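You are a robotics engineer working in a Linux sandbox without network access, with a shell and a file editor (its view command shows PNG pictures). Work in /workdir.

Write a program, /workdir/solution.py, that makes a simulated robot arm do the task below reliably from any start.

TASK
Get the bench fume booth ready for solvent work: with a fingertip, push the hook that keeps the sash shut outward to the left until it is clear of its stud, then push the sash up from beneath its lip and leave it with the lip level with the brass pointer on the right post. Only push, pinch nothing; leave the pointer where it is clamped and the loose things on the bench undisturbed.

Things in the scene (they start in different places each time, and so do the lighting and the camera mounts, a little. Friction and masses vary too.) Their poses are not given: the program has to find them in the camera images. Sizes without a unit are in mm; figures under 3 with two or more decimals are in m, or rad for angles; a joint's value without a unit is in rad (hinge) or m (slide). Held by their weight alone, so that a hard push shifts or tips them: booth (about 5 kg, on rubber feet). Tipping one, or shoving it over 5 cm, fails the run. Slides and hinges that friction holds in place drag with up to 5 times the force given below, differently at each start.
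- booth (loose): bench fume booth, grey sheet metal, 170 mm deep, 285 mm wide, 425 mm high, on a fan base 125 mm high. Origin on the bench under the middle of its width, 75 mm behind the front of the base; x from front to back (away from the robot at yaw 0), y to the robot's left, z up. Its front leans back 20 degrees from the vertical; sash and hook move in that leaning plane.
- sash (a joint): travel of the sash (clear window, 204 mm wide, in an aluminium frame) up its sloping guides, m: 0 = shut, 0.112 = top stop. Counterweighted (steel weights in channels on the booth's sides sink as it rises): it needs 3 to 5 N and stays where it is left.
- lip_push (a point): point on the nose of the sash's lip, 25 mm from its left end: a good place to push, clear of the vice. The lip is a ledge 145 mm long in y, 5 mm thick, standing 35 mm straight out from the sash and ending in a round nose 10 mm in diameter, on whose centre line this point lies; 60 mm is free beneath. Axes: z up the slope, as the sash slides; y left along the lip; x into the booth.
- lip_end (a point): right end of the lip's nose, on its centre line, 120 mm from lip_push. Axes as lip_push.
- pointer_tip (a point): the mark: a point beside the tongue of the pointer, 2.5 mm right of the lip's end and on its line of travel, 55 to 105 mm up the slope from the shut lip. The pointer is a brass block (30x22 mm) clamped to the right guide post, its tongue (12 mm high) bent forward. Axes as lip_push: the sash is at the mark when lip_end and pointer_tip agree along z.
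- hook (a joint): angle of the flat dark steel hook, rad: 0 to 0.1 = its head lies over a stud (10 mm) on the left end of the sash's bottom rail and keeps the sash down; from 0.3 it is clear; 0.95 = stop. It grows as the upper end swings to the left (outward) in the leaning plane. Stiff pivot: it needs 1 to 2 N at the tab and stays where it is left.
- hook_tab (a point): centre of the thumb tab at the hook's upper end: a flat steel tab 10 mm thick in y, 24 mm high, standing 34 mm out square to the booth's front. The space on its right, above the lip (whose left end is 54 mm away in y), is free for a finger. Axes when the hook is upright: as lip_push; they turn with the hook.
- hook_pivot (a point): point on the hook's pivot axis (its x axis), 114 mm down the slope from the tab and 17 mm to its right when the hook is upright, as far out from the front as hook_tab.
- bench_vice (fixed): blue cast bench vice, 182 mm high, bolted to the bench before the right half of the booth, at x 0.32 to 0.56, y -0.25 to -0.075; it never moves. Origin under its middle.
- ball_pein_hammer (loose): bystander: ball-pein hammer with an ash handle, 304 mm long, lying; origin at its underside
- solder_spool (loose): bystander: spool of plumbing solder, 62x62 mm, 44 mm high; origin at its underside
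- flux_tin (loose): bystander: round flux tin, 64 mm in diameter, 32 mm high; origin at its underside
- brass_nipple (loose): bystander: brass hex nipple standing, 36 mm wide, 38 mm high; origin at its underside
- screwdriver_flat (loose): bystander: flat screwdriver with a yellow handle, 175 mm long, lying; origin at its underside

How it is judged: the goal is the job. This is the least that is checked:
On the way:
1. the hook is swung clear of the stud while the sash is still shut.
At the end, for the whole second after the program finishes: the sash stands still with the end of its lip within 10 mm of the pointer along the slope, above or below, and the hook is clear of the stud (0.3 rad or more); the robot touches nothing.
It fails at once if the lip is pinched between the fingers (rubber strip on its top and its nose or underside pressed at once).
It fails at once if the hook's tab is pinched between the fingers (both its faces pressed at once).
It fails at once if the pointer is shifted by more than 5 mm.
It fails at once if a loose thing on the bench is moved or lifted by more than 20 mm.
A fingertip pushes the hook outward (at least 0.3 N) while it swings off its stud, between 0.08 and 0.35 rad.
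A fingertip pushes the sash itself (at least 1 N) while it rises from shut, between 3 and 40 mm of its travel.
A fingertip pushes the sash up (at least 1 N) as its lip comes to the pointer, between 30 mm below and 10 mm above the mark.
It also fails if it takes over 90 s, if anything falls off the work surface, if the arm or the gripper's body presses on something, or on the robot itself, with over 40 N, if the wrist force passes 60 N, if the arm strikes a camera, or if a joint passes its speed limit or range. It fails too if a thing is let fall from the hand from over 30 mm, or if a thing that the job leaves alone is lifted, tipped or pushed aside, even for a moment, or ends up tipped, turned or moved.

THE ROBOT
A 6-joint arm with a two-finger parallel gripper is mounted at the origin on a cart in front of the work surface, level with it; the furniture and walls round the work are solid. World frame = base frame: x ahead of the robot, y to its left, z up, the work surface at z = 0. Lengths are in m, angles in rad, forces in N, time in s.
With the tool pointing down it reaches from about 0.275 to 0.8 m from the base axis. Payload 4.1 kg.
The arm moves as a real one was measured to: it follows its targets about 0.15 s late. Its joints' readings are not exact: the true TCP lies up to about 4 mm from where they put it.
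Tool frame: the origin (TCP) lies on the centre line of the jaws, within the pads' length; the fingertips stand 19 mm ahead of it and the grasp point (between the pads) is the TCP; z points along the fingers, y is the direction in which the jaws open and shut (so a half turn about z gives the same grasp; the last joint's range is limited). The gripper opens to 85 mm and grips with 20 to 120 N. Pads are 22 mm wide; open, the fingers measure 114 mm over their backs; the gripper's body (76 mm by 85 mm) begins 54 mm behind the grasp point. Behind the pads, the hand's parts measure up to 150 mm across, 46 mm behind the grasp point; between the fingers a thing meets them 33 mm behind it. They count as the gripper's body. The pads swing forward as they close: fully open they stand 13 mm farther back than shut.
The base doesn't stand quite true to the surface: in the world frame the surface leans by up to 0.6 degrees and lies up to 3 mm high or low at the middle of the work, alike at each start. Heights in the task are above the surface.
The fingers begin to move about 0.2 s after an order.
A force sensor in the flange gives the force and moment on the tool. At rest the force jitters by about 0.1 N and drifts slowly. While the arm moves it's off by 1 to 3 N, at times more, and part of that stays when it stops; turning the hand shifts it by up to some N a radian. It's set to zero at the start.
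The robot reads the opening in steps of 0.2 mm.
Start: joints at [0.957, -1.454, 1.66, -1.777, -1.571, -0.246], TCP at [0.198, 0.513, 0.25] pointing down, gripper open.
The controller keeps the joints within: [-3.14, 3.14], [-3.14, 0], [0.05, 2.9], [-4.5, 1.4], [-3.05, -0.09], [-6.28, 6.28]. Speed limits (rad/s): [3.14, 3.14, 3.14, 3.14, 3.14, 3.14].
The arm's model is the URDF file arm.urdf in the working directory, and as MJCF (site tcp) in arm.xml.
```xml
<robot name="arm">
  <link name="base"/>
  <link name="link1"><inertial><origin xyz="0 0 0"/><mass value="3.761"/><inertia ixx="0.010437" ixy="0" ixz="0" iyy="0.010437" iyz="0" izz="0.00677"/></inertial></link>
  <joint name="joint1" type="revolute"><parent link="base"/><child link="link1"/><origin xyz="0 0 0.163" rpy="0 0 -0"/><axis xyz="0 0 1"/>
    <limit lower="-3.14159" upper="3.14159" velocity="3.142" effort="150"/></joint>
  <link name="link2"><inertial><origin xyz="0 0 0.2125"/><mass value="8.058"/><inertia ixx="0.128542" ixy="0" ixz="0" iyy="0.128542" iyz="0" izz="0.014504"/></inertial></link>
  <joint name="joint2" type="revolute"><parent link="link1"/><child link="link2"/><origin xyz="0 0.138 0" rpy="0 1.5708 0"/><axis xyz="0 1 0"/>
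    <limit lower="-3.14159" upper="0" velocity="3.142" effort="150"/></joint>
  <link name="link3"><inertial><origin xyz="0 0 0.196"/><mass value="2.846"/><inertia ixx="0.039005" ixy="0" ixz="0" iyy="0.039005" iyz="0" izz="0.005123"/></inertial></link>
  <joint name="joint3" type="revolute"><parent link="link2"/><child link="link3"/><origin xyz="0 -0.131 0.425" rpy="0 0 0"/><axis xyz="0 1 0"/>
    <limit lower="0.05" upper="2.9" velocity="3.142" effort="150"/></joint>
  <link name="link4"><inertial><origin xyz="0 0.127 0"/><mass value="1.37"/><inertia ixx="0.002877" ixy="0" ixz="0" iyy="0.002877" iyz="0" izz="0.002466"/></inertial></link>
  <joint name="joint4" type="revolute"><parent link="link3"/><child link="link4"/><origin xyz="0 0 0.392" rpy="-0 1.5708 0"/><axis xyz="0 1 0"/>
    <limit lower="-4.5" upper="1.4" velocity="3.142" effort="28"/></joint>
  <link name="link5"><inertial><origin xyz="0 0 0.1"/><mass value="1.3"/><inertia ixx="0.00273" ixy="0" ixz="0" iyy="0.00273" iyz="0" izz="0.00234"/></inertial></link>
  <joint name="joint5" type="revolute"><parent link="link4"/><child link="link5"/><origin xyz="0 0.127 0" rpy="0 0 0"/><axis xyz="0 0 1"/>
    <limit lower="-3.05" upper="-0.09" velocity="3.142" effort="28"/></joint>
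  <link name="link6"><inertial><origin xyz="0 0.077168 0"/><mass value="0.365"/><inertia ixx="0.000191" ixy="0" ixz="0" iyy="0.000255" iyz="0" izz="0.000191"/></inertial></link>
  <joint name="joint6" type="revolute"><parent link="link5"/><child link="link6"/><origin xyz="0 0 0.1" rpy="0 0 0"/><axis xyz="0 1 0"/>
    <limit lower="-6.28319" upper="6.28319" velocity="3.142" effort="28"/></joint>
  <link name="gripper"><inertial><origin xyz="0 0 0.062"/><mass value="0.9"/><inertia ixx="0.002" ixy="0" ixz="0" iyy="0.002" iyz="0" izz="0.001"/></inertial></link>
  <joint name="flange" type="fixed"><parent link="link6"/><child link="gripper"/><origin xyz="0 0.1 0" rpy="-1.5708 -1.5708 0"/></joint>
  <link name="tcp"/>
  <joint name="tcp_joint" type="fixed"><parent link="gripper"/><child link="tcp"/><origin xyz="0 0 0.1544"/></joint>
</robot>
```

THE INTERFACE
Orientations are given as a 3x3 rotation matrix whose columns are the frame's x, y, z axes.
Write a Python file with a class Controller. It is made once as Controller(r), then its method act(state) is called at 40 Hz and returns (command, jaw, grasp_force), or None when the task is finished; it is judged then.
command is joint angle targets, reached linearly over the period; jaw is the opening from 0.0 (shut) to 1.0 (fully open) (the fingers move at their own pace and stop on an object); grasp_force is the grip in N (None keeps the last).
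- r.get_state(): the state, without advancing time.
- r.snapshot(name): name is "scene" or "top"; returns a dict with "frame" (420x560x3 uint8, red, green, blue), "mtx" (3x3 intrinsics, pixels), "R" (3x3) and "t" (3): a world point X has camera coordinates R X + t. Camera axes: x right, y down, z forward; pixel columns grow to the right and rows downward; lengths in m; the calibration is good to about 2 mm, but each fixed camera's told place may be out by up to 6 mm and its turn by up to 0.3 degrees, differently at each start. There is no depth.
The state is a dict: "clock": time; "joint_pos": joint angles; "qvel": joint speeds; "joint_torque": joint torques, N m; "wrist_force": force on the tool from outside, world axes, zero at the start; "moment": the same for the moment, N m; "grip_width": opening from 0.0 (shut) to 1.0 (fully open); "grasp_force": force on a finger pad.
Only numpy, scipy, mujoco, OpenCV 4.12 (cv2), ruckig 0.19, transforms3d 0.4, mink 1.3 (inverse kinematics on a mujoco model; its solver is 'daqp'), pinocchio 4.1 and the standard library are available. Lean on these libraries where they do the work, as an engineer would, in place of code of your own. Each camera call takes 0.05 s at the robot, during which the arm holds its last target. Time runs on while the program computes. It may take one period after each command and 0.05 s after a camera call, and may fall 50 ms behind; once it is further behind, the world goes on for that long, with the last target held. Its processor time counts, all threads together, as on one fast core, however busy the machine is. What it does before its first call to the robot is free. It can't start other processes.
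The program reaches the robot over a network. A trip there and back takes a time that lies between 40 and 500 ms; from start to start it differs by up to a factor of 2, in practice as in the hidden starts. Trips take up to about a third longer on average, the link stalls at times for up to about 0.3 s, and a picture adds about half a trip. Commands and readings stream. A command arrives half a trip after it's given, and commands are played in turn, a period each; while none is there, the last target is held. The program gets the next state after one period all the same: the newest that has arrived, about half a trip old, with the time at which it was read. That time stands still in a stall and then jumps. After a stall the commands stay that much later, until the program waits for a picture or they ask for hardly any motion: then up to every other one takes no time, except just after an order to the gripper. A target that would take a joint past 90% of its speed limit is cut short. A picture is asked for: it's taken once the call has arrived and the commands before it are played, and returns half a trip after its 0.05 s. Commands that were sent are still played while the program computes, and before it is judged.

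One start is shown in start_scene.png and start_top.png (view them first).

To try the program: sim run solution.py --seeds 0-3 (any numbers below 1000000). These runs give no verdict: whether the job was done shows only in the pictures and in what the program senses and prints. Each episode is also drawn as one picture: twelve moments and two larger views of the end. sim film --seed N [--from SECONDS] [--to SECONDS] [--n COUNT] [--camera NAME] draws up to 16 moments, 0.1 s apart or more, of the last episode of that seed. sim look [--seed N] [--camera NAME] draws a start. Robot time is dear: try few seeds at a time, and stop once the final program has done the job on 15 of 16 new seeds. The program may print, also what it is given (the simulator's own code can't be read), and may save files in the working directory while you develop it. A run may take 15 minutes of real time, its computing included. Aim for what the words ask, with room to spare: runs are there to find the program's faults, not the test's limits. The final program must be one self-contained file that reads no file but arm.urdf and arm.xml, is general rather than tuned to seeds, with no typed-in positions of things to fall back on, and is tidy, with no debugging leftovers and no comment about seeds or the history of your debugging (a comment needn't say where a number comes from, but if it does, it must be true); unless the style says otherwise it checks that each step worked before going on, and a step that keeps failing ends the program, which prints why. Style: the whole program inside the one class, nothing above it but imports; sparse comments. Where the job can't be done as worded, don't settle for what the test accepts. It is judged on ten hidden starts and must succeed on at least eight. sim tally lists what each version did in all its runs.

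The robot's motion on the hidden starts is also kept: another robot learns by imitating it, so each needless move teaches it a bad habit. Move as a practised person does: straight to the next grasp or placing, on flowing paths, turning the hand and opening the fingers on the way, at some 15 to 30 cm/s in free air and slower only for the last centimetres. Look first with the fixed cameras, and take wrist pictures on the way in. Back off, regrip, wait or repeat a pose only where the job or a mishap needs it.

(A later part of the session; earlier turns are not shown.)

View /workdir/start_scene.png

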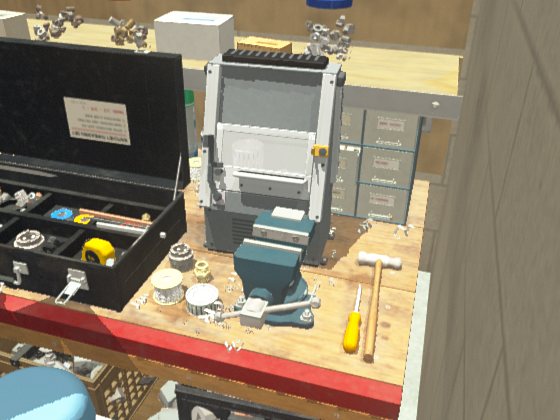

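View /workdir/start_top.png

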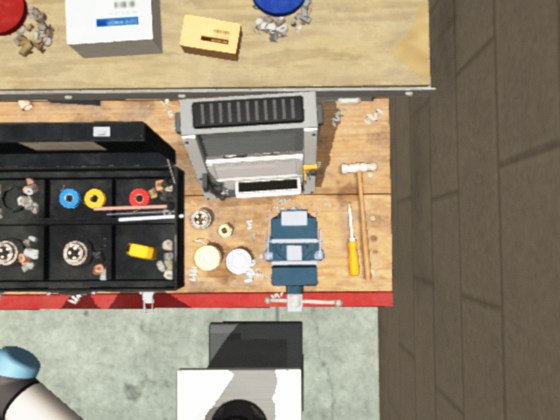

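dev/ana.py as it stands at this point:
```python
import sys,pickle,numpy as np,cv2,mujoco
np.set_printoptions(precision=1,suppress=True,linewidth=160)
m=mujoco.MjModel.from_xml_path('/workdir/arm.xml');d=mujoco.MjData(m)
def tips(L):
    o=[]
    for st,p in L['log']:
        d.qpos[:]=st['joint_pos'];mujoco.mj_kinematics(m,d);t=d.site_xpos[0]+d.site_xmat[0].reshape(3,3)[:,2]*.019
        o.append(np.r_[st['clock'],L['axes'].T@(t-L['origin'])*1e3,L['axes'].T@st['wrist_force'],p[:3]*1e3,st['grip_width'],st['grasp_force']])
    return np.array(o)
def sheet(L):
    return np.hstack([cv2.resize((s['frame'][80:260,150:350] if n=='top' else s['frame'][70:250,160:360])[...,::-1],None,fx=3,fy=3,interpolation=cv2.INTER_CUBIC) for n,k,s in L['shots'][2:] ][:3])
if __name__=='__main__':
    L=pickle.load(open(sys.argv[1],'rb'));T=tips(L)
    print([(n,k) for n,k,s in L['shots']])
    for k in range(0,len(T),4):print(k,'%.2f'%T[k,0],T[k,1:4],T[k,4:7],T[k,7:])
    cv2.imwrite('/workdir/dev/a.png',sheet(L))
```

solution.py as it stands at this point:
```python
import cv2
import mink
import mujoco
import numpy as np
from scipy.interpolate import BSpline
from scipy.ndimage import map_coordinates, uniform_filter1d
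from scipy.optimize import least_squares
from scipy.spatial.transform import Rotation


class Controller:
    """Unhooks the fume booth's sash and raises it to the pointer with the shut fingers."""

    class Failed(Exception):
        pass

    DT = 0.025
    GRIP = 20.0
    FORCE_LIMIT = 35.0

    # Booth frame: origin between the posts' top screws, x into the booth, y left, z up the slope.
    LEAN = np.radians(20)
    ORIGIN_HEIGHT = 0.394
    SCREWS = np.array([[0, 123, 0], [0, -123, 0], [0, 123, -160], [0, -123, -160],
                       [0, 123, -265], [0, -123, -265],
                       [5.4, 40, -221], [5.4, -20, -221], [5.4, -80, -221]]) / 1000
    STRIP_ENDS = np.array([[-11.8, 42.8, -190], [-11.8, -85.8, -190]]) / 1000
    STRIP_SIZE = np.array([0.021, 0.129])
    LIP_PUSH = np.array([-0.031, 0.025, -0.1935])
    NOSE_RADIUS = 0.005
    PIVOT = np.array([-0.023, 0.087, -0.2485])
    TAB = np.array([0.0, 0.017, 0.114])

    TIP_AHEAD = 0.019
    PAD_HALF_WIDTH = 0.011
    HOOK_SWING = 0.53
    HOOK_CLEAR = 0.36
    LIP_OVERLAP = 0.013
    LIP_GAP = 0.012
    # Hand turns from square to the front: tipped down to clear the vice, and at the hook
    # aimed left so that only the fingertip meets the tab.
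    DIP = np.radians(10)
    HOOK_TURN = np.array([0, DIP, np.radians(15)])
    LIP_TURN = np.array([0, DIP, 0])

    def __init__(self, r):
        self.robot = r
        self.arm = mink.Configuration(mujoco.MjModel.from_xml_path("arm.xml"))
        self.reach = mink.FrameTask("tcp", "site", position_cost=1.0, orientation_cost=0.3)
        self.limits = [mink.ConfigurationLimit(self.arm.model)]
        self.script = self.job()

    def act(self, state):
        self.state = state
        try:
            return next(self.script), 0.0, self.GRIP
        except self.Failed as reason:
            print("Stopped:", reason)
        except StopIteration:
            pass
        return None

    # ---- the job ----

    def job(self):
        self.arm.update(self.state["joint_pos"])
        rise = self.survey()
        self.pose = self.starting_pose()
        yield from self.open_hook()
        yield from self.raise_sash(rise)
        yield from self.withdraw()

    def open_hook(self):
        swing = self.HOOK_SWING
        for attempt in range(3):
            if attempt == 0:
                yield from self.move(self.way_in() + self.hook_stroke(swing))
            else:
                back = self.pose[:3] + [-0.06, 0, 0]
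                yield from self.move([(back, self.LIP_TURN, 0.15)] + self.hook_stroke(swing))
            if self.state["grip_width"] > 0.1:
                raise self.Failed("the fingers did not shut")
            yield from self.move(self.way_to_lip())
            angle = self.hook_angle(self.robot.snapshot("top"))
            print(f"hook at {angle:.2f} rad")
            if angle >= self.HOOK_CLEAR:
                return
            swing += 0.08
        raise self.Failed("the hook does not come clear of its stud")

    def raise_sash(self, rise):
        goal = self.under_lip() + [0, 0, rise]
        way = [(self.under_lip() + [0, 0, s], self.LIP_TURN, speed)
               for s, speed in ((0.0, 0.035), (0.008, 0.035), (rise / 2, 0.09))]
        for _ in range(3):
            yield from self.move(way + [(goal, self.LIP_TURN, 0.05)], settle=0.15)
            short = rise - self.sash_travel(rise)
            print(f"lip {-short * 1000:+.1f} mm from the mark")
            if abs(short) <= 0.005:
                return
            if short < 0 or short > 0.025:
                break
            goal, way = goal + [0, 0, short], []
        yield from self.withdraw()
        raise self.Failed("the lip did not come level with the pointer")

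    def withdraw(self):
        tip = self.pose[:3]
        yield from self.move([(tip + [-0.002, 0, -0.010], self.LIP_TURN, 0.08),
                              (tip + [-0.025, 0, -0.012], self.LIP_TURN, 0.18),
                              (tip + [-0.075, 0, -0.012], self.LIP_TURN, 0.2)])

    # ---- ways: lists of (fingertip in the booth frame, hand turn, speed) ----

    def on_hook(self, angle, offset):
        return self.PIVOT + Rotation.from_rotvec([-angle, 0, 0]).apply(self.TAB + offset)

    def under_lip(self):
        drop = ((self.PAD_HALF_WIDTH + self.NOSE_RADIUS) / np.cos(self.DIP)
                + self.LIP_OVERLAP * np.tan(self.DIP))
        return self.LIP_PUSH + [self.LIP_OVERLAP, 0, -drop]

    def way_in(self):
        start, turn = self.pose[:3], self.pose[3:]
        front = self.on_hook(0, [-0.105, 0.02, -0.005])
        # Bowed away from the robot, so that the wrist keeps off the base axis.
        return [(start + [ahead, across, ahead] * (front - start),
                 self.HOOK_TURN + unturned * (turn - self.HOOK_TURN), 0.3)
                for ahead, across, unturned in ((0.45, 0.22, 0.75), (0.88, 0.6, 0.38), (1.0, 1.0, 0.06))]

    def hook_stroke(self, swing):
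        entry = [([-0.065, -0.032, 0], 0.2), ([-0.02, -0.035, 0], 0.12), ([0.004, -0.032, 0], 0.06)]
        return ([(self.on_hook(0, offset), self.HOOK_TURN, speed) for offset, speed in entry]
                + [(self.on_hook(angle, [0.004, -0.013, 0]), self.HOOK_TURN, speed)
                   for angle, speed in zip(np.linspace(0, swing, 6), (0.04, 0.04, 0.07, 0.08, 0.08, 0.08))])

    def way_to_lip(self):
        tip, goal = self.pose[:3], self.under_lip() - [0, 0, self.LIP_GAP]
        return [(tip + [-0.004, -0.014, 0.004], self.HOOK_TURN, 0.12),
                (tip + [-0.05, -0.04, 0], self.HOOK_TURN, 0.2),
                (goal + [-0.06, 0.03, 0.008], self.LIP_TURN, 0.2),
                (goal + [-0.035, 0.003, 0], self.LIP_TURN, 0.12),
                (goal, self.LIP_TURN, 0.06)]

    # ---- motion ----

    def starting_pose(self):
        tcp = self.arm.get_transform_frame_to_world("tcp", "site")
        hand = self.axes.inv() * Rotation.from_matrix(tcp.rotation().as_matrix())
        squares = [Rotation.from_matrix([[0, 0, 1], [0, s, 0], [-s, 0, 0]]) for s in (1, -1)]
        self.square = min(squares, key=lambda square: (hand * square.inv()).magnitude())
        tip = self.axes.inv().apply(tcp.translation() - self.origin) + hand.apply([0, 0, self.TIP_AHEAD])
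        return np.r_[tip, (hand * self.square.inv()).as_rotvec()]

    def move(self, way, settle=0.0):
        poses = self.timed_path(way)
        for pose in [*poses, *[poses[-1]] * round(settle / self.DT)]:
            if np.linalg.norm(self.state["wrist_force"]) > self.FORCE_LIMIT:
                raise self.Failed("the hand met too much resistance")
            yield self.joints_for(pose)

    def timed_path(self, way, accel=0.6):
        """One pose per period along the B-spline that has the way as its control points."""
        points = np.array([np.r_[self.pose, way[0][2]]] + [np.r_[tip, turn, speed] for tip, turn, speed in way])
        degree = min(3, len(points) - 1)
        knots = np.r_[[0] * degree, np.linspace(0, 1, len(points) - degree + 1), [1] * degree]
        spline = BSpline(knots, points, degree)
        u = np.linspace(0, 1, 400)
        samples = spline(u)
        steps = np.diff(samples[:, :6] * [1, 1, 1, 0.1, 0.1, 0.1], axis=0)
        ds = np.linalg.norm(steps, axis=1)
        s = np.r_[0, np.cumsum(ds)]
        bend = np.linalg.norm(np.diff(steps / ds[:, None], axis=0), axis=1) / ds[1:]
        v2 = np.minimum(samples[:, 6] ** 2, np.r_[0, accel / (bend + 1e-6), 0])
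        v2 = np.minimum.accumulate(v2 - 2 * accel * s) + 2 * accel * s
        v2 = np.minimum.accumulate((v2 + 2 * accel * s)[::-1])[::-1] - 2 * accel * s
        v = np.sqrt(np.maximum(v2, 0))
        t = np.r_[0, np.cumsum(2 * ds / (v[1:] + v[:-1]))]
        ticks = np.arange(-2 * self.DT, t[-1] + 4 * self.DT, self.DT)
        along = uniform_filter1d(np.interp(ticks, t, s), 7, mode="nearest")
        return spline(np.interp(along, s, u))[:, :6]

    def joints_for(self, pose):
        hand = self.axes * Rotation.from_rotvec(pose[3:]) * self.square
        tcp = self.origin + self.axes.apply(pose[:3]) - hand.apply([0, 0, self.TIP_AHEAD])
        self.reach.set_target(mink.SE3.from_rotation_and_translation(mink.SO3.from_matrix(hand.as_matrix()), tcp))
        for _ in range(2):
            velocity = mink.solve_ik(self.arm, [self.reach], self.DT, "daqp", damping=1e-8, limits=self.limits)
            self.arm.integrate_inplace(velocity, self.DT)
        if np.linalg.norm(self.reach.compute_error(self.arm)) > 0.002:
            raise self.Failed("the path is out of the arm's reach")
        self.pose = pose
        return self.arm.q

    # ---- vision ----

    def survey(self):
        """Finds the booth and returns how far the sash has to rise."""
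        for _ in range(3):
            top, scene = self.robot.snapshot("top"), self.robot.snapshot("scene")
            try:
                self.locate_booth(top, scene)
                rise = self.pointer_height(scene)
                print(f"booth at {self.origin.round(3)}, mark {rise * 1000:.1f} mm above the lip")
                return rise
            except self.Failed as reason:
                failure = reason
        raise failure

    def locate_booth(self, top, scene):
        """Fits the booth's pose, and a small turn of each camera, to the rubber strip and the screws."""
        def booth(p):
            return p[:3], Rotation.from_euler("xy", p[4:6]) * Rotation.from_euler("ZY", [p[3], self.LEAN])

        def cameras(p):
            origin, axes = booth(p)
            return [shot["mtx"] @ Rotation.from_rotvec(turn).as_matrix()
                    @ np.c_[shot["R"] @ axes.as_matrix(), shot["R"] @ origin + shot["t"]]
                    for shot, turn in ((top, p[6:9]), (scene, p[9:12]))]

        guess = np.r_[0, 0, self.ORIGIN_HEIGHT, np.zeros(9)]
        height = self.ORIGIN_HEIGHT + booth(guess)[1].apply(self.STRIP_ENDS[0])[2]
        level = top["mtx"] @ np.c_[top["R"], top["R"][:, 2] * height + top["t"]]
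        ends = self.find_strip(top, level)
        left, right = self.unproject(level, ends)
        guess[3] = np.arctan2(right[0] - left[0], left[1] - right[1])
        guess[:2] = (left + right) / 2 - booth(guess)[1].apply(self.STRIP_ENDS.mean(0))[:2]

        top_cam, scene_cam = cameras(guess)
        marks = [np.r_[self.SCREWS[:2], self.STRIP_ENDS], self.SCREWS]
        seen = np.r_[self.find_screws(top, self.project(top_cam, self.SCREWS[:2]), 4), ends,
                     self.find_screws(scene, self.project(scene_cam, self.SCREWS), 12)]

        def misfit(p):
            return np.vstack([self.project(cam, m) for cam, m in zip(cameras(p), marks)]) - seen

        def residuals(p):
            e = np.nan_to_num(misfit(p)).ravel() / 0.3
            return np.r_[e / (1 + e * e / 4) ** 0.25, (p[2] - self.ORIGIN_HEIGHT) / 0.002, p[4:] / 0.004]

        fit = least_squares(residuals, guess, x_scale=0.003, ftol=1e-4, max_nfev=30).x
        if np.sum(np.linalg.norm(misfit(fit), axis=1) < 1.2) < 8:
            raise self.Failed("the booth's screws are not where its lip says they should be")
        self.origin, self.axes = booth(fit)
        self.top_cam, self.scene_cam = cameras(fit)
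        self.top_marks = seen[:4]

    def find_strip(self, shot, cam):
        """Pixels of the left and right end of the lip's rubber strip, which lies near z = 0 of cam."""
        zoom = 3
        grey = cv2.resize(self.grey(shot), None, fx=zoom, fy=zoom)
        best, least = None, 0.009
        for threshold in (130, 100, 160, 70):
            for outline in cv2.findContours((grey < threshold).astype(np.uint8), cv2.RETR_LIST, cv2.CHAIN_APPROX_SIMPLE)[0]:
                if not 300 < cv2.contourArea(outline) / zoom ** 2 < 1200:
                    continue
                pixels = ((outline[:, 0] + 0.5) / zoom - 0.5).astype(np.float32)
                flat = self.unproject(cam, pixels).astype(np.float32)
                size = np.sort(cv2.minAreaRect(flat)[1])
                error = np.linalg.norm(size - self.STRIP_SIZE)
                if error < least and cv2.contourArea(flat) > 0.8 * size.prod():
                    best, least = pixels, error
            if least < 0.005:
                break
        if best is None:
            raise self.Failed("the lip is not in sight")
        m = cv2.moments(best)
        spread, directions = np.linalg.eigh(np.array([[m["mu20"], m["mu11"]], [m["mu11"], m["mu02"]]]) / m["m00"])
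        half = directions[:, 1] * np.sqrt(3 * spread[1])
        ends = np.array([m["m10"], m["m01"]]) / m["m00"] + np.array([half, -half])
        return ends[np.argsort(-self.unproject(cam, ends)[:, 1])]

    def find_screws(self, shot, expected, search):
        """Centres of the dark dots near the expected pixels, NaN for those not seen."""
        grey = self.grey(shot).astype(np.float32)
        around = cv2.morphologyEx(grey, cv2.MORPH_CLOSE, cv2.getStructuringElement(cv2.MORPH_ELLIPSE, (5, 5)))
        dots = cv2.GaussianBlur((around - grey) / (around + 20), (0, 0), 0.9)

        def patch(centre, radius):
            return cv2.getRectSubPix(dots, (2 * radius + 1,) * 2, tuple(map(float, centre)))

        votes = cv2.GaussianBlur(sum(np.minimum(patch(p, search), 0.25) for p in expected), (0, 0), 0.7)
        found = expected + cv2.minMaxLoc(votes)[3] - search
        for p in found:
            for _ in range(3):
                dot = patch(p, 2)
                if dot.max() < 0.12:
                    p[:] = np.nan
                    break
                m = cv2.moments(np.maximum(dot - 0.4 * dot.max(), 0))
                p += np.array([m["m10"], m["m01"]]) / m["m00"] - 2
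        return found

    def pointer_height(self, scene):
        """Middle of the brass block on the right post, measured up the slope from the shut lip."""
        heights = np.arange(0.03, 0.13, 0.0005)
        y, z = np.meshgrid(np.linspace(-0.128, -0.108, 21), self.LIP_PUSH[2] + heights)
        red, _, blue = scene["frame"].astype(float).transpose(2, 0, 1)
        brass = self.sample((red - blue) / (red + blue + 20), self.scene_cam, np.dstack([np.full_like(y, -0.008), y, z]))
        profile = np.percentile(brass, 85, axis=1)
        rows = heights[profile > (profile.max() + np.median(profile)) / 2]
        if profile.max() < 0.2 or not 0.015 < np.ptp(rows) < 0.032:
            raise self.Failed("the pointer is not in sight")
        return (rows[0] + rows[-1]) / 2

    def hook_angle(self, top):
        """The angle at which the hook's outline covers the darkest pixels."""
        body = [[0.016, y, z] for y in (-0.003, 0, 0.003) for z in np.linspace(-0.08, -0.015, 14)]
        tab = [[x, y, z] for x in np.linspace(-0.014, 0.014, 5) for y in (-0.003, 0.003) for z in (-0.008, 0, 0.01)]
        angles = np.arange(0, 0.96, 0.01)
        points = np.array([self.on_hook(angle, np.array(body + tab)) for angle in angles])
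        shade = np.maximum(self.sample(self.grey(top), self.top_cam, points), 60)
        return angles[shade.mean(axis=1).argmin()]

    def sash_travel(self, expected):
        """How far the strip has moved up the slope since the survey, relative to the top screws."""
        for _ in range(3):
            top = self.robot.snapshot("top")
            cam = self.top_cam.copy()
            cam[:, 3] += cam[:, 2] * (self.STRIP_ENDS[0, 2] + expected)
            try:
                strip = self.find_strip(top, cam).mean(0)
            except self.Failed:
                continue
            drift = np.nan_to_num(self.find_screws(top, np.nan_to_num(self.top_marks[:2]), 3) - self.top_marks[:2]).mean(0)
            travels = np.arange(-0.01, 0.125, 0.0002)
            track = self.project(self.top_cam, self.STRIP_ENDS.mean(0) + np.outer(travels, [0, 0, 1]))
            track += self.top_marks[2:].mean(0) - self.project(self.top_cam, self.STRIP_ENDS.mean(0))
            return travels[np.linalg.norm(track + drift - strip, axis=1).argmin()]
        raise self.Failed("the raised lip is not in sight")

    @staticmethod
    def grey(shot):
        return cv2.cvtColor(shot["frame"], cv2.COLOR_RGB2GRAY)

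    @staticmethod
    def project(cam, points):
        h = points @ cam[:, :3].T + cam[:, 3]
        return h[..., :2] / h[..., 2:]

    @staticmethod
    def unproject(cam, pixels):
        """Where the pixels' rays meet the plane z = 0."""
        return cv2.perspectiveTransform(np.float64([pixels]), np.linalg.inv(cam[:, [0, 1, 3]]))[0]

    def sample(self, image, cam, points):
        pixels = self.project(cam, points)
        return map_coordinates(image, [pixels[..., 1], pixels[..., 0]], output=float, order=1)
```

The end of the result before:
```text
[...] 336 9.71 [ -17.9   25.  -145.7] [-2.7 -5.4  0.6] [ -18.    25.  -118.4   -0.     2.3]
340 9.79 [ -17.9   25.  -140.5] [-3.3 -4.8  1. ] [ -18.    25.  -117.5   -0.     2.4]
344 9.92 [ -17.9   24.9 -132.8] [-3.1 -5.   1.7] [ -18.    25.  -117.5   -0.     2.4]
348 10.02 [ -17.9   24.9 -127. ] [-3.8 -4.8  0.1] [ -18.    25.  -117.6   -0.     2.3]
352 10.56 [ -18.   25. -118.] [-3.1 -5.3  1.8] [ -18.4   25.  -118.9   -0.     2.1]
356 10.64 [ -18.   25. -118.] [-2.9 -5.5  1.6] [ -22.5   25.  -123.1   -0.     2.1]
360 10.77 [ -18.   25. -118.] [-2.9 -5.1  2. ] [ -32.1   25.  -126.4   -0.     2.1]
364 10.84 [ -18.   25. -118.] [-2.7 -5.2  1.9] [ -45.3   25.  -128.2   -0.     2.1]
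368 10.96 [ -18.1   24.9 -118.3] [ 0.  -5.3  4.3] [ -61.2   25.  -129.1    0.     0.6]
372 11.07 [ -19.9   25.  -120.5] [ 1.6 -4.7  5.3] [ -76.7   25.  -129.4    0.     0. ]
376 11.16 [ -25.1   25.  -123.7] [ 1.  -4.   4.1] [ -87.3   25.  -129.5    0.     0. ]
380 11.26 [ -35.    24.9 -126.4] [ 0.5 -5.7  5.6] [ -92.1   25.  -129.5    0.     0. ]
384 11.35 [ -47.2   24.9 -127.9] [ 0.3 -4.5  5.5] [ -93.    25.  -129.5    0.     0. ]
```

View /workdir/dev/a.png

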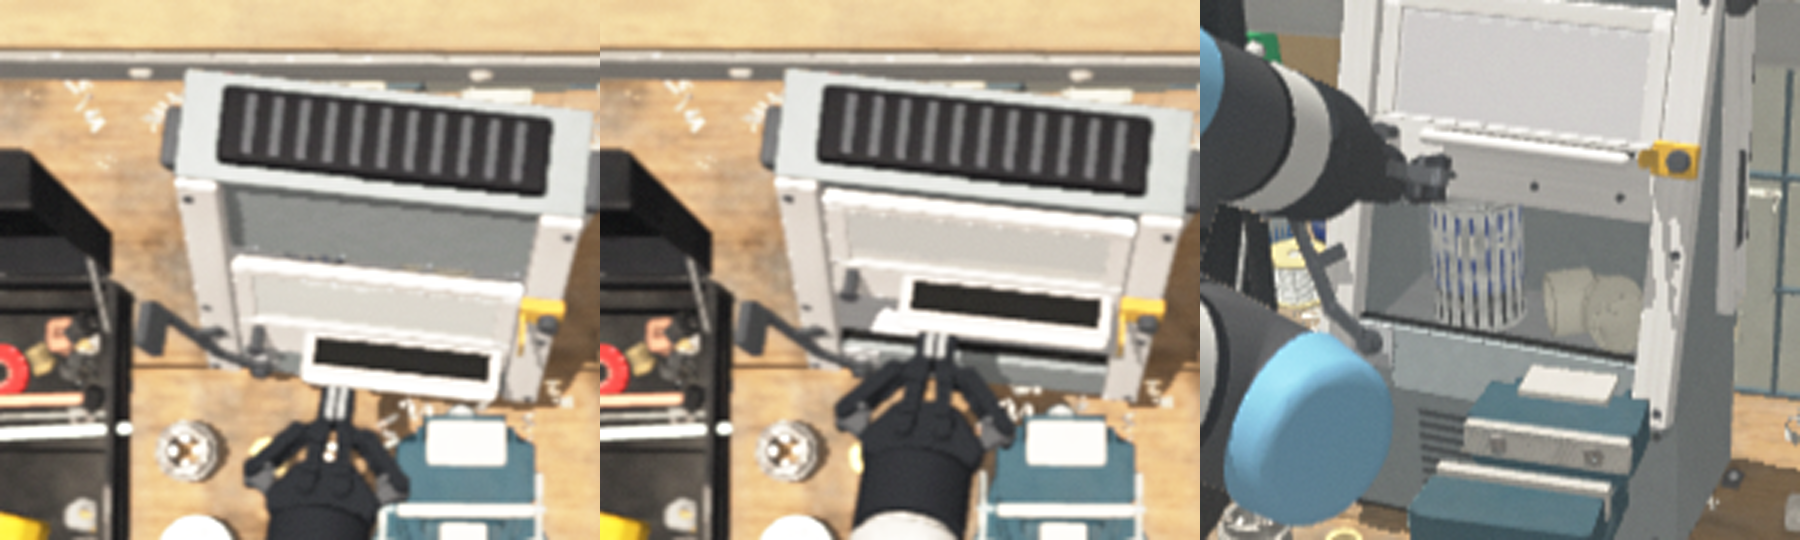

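```bash
cd /workdir; cat > dev/summ.py <<'E'
import sys,glob,io,contextlib;sys.path[:0]=['/workdir','/workdir/dev']
from ana import *
from solution import Controller
class R:
    def __init__(s,d):s.d=d
    def snapshot(s,n):return s.d[n]
ims=[];tops=[]
for f in sys.argv[1:]:
    L=pickle.load(open(f,'rb'));T=tips(L);S=L['shots']
    c=Controller(R({n:s for n,k,s in S[:2]}))
    with contextlib.redirect_stdout(io.StringIO()): rise=c.survey()
    h0=c.hook_angle(S[0][2]);k=S[2][1];sc=S[-2][2]
    # scene-camera travel of two sash screws
    a=c.find_screws(S[1][2],c.project(c.scene_cam,c.SCREWS),3)
    b=c.find_screws(sc,c.project(c.scene_cam,c.SCREWS[7:]+[0,0,rise]),5)
    tr=np.arange(0,.12,.0002);e=[]
    for j in(0,1):
        p=c.project(c.scene_cam,c.SCREWS[7+j]+np.outer(tr,[0,0,1]));e.append(tr[np.linalg.norm(p-p[0]+a[7+j]-b[j],axis=1).argmin()]-rise)
    drift=c.find_screws(S[-1][2],c.top_marks[:2],3)-c.top_marks[:2]
    g=T[:,11]>.3;ih=np.where(g[:k])[0];il=np.where(g[k:])[0]+k
    Fh=np.median(T[ih,4:7],0)-T[ih[0]-8:ih[0]-1,4:7].mean(0);Fl=np.median(T[il,4:7],0)-T[k+2:k+8,4:7].mean(0)
    print(f[-13:-4],'rise %.1f'%(rise*1e3),'scene err',np.array(e)*1e3,'| hook0 %.2f touch y-face %.1f'%(h0,T[ih[0],2]-c.on_hook(h0,[0,-.005,0])[1]*1e3),'F',Fh,'pad %.1f'%T[ih,11].max(),'hook end %.2f'%c.hook_angle(S[-1][2]),
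      '| lip touch %.1f'%(T[il[0],3]-c.under_lip()[2]*1e3),'F',Fl,'pad %.1f'%T[il,11].max(),'gaps',len(np.where(np.diff(ih)>1)[0]),len(np.where(np.diff(il)>1)[0]),'drift px %.2f'%np.abs(drift).max(),'shots',len(S)-2)
    y,z=np.meshgrid(np.arange(-.04,-.14,-.0005),c.LIP_PUSH[2]+rise+np.arange(.035,-.035,-.0005))
    im=np.dstack([c.sample(sc['frame'][...,k],c.scene_cam,np.dstack([y*0-.031,y,z])) for k in(2,1,0)])
    for r in(50,90):im[r,::4]=(255,0,0)
    u,v=c.project(c.top_cam,np.array([-.03,.06,-.2])).astype(int)
    ims.append(np.vstack([cv2.resize(im,None,fx=1.2,fy=1.2),cv2.resize(S[2][2]['frame'][v-35:v+35,u-70:u+50,::-1],None,fx=2,fy=2,interpolation=cv2.INTER_CUBIC)]).astype('u1'))
while len(ims)%4:ims.append(ims[0]*0)
cv2.imwrite('/workdir/dev/a.png',np.vstack([np.hstack(ims[i:i+4]) for i in range(0,len(ims),4)]))
E
sim run dev/logged.py --seeds 1-5; python dev/summ.py dev/log_*.pkl
```

View /workdir/dev/a.png

```text
seed 1: ran (13.67 s)
  peaks (forces smoothed over 0.04 s; joint_speed as a share of its limit): {'wrist_N': 7.53, 'joint_speed': 0.33}
  printed:
    booth at [ 0.663 -0.033  0.393], mark 69.3 mm above the lip
    hook at 0.41 rad
    lip -3.4 mm from the mark
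    /workdir/dev/log_217850126.pkl
seed 2: ran (14.11 s)
  peaks (forces smoothed over 0.04 s; joint_speed as a share of its limit): {'wrist_N': 6.65, 'joint_speed': 0.3}
  printed:
    booth at [ 0.654 -0.079  0.394], mark 83.8 mm above the lip
    hook at 0.55 rad
    lip -2.9 mm from the mark
    /workdir/dev/log_217856640.pkl
seed 3: ran (13.3 s)
  peaks (forces smoothed over 0.04 s; joint_speed as a share of its limit): {'wrist_N': 8.07, 'joint_speed': 0.34}
  printed:
    booth at [ 0.648 -0.086  0.394], mark 58.8 mm above the lip
    hook at 0.53 rad
    lip -0.7 mm from the mark
    /workdir/dev/log_217849786.pkl
seed 4: ran (15.32 s)
  peaks (forces smoothed over 0.04 s; joint_speed as a share of its limit): {'wrist_N': 4.39, 'joint_speed': 0.27}
  printed:
    booth at [ 0.679 -0.066  0.393], mark 84.3 mm above the lip
    hook at 0.53 rad
    lip -5.6 mm from the mark
    lip +0.4 mm from the mark
    /workdir/dev/log_217856112.pkl
seed 5: ran (13.74 s)
  peaks (forces smoothed over 0.04 s; joint_speed as a share of its limit): {'wrist_N': 4.29, 'joint_speed': 0.28}
  printed:
    booth at [ 0.677 -0.044  0.394], mark 56.5 mm above the lip
    hook at 0.51 rad
    lip -3.1 mm from the mark
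    /workdir/dev/log_217886214.pkl
seed 1 drawn, picture: /workdir/pics/film_14_1.png
seed 2 drawn, picture: /workdir/pics/film_14_2.png
seed 3 drawn, picture: /workdir/pics/film_14_3.png
seed 4 drawn, picture: /workdir/pics/film_14_4.png
seed 5 drawn, picture: /workdir/pics/film_14_5.png
5 run
217756595 rise 94.5 scene err [-1.9 -1.7] | hook0 0.07 touch y-face -5.5 F [-0.4 -4.1 -1.4] pad 1.8 hook end 0.51 | lip touch 1.1 F [-3.4 -1.5 -4.2] pad 2.4 gaps 0 0 drift px 0.03 shots 4
217849786 rise 58.8 scene err [-1.4 -1.4] | hook0 0.02 touch y-face -6.8 F [ 0.5 -7.5 -2.6] pad 2.9 hook end 0.53 | lip touch 1.0 F [-0.6 -0.6 -4.2] pad 2.1 gaps 0 0 drift px 0.02 shots 4
217850126 rise 69.3 scene err [-4.1 -4.1] | hook0 0.02 touch y-face -11.0 F [-0.3 -6.1 -2.6] pad 2.7 hook end 0.41 | lip touch 3.2 F [ 0.6 -0.6 -4. ] pad 1.6 gaps 0 0 drift px 0.05 shots 4
217856112 rise 84.3 scene err [0.3 0.3] | hook0 0.00 touch y-face -4.3 F [ 0.1 -3.  -0.8] pad 1.1 hook end 0.53 | lip touch 4.8 F [-1.1 -1.5 -4. ] pad 2.9 gaps 0 0 drift px 0.08 shots 5
217856640 rise 83.8 scene err [-2.6 -2.4] | hook0 0.02 touch y-face -5.3 F [-1.  -5.7 -2.2] pad 2.4 hook end 0.55 | lip touch 2.1 F [-1.3  0.  -3.3] pad 2.1 gaps 0 0 drift px 0.27 shots 4
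217886214 rise 56.5 scene err [-2.5 -2.7] | hook0 0.00 touch y-face -3.4 F [ 0.6 -2.9 -0.6] pad 1.0 hook end 0.51 | lip touch 2.0 F [ 0.6 -0.9 -3.8] pad 2.7 gaps 0 0 drift px 0.41 shots 4
```

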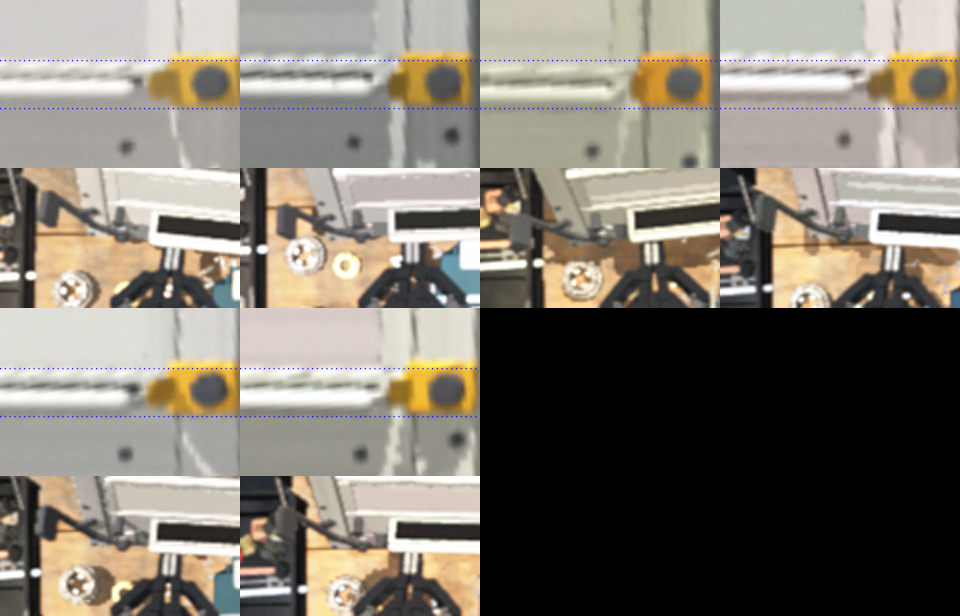

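```bash
cd /workdir; python - <<'E'
s=open('solution.py').read()
def rep(a,b,new):
    global s
    i=s.index(a);j=s.index(b,i);s=s[:i]+new+s[j:]
rep("    def job(self)","    def open_hook",'''    def job(self):
        self.arm.update(self.state["joint_pos"])
        rise = self.survey()
        hand = self.measured_hand()[1]
        squares = [Rotation.from_matrix([[0, 0, 1], [0, s, 0], [-s, 0, 0]]) for s in (1, -1)]
        self.square = min(squares, key=lambda square: (hand * square.inv()).magnitude())
        self.pose = np.r_[self.measured_hand()[0], (hand * self.square.inv()).as_rotvec()]
        yield from self.open_hook()
        try:
            yield from self.raise_sash(rise)
        except self.Failed:
            yield from self.withdraw()
            raise
        yield from self.withdraw()

''')
rep("    def open_hook","    # ---- ways",'''    def open_hook(self):
        approach = self.way_in()
        for swing in self.HOOK_SWINGS:
            yield from self.move(approach + self.hook_stroke(swing))
            if self.state["grip_width"] > 0.1:
                raise self.Failed("the fingers did not shut")
            yield from self.move(self.way_to_lip())
            angle = self.hook_angle(self.robot.snapshot("top"))
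            print(f"hook at {angle:.2f} rad")
            if angle >= self.HOOK_CLEAR:
                return
            approach = [(self.pose[:3] + [-0.06, 0, 0], self.LIP_TURN, 0.15)]
        raise self.Failed("the hook does not come clear of its stud")

    def raise_sash(self, rise):
        yield from self.lift(rise)
        for pushes_left in (2, 1, 0):
            short = rise - self.sash_travel(rise)
            print(f"lip {-short * 1000:+.1f} mm from the mark")
            if -0.008 <= short <= 0.005:
                return
            if not (pushes_left and 0 < short < 0.025):
                raise self.Failed("the lip did not come level with the pointer")
            yield from self.move([(self.pose[:3] + [0, 0, short], self.LIP_TURN, 0.04)])

    def lift(self, rise):
        """Pushes the lip up by rise, counted from where the pads are felt to meet it."""
        start = self.under_lip()
        way = [(start + [0, 0, z], self.LIP_TURN, speed)
               for z, speed in ((0, 0.035), (0.008, 0.035), (rise / 2, 0.09), (rise, 0.05))]
        last_free, contact, shift = -self.LIP_GAP, None, 0.0
        for pose in self.timed_path(way, settle=0.15):
            if contact is None:
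                height = self.measured_hand()[0][2] - start[2]
                if self.state["grasp_force"] < 0.3:
                    last_free = height
                else:
                    # The touch lies between two readings, which a stalled link sets far apart.
                    contact = np.clip(np.clip(0.002, last_free, height), -0.008, 0.008)
            else:
                shift += np.clip(contact - shift, -0.0003, 0.0003)
            self.check_force()
            yield self.joints_for(pose + [0, 0, shift, 0, 0, 0])

    def withdraw(self):
        way = [(self.pose[:3] + offset, self.LIP_TURN, speed) for offset, speed in
               (([-0.002, 0, -0.01], 0.08), ([-0.025, 0, -0.012], 0.18), ([-0.07, 0, -0.012], 0.2))]
        for pose in self.timed_path(way):
            yield self.joints_for(pose)

''')
rep("    def starting_pose","        \"\"\"One pose per",'''    def measured_hand(self):
        """Fingertip and hand orientation in the booth frame, from the joint readings."""
        self.gauge.update(self.state["joint_pos"])
        tcp = self.gauge.get_transform_frame_to_world("tcp", "site")
        hand = self.axes.inv() * Rotation.from_matrix(tcp.rotation().as_matrix())
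        return self.axes.inv().apply(tcp.translation() - self.origin) + hand.apply([0, 0, self.TIP_AHEAD]), hand

    def check_force(self):
        if np.linalg.norm(self.state["wrist_force"]) > self.FORCE_LIMIT:
            raise self.Failed("the hand met too much resistance")

    def move(self, way):
        for pose in self.timed_path(way):
            self.check_force()
            yield self.joints_for(pose)

    def timed_path(self, way, accel=0.6, settle=0.0):
''')
s=s.replace("t[-1] + 4 * self.DT,","t[-1] + 4 * self.DT + settle,")
s=s.replace("    HOOK_SWING = 0.53\n","    HOOK_SWINGS = (0.53, 0.61, 0.69)\n")
s=s.replace('''        self.arm = mink.Configuration(mujoco.MjModel.from_xml_path("arm.xml"))
''','''        model = mujoco.MjModel.from_xml_path("arm.xml")
        self.arm, self.gauge = mink.Configuration(model), mink.Configuration(model)
''').replace("mink.ConfigurationLimit(self.arm.model)","mink.ConfigurationLimit(model)")
s=s.replace('''        hand = self.measured_hand()[1]
''','''        tip, hand = self.measured_hand()
''').replace("np.r_[self.measured_hand()[0], (hand","np.r_[tip, (hand")
rep("    def hook_angle","    def sash_travel",'''    def hook_colours(self, top, angles):
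        """Colours seen on the hook's outline, were it at each of the angles."""
        shank = [[0.016, y, z] for y in (-0.002, 0, 0.002) for z in np.linspace(-0.08, -0.015, 14)]
        tab = [[x, y, z] for x in np.linspace(-0.014, 0.014, 5) for y in (-0.003, 0.003) for z in (-0.008, 0, 0.01)]
        points = np.array([self.on_hook(angle, np.array(shank + tab)) for angle in angles])
        return np.stack([self.sample(channel, self.top_cam, points) for channel in cv2.split(top["frame"])], axis=-1)

    def hook_angle(self, top):
        """The angle at which the outline best shows the steel's colour as seen in the survey."""
        angles = np.arange(0, 0.96, 0.01)
        unlike = np.linalg.norm(self.hook_colours(top, angles) - self.steel, axis=-1)
        return angles[np.minimum(unlike, 60).mean(axis=1).argmin()]

''')
s=s.replace('''                rise = self.pointer_height(scene)
''','''                rise = self.pointer_height(scene)
                self.steel = np.median(self.hook_colours(top, [0.05])[0], axis=0)
''')
open('solution.py','w').write(s)
E
cat > dev/hk.py <<'E'
import sys,glob,io,contextlib;sys.path[:0]=['/workdir','/workdir/dev']
from ana import *
from solution import Controller
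class R:
    def __init__(s,d):s.d=d
    def snapshot(s,n):return s.d[n]
ims=[]
for f in sorted(glob.glob('dev/log_*.pkl')):
    S=pickle.load(open(f,'rb'))['shots'];c=Controller(R({n:s for n,k,s in S[:2]}))
    with contextlib.redirect_stdout(io.StringIO()): c.survey()
    print(c.steel)
    for k in(0,2):
        u=np.minimum(np.linalg.norm(c.hook_colours(S[k][2],np.arange(0,.96,.05))-c.steel,axis=-1),60).mean(1)
        a=c.hook_angle(S[k][2]);print('  %.2f'%a,u.round().astype(int))
E
python dev/hk.py
```

```text
[55.1 53.9 53.5]
  0.05 [30 20 26 41 51 55 56 55 55 55 57 59 59 58 57 56 52 50 49 48]
  0.50 [60 60 59 58 58 59 58 56 53 45 39 45 52 53 52 51 47 45 46 45]
[49.9 48.  49.4]
  0.02 [23 28 42 48 51 53 54 55 57 59 60 60 60 60 60 60 58 56 57 57]
  0.52 [60 60 59 58 59 59 60 59 58 55 52 52 54 57 58 59 56 53 55 56]
[58.8 58.5 56.6]
  0.02 [19 22 35 43 47 48 47 44 40 40 39 39 37 38 38 40 42 44 42 44]
  0.61 [60 59 58 57 57 55 52 49 45 46 50 45 41 43 48 52 54 53 52 52]
[52.6 54.3 51.6]
  0.00 [27 36 45 50 53 54 53 54 55 57 58 55 54 52 51 49 48 48 48 49]
  0.53 [60 59 57 57 57 58 57 56 53 48 40 39 48 51 51 50 48 48 47 48]
[54.7 54.5 55.8]
  0.02 [20 19 28 40 49 54 55 54 53 53 56 58 59 58 58 56 53 52 52 51]
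  0.55 [59 57 56 54 54 55 54 51 45 36 21 15 28 39 47 49 46 45 46 46]
[59.  55.5 54.3]
  0.00 [21 28 40 49 52 50 48 49 49 50 47 47 47 47 48 47 46 44 45 46]
  0.52 [60 58 57 57 57 55 51 48 43 36 29 32 41 44 47 49 50 51 51 50]
```

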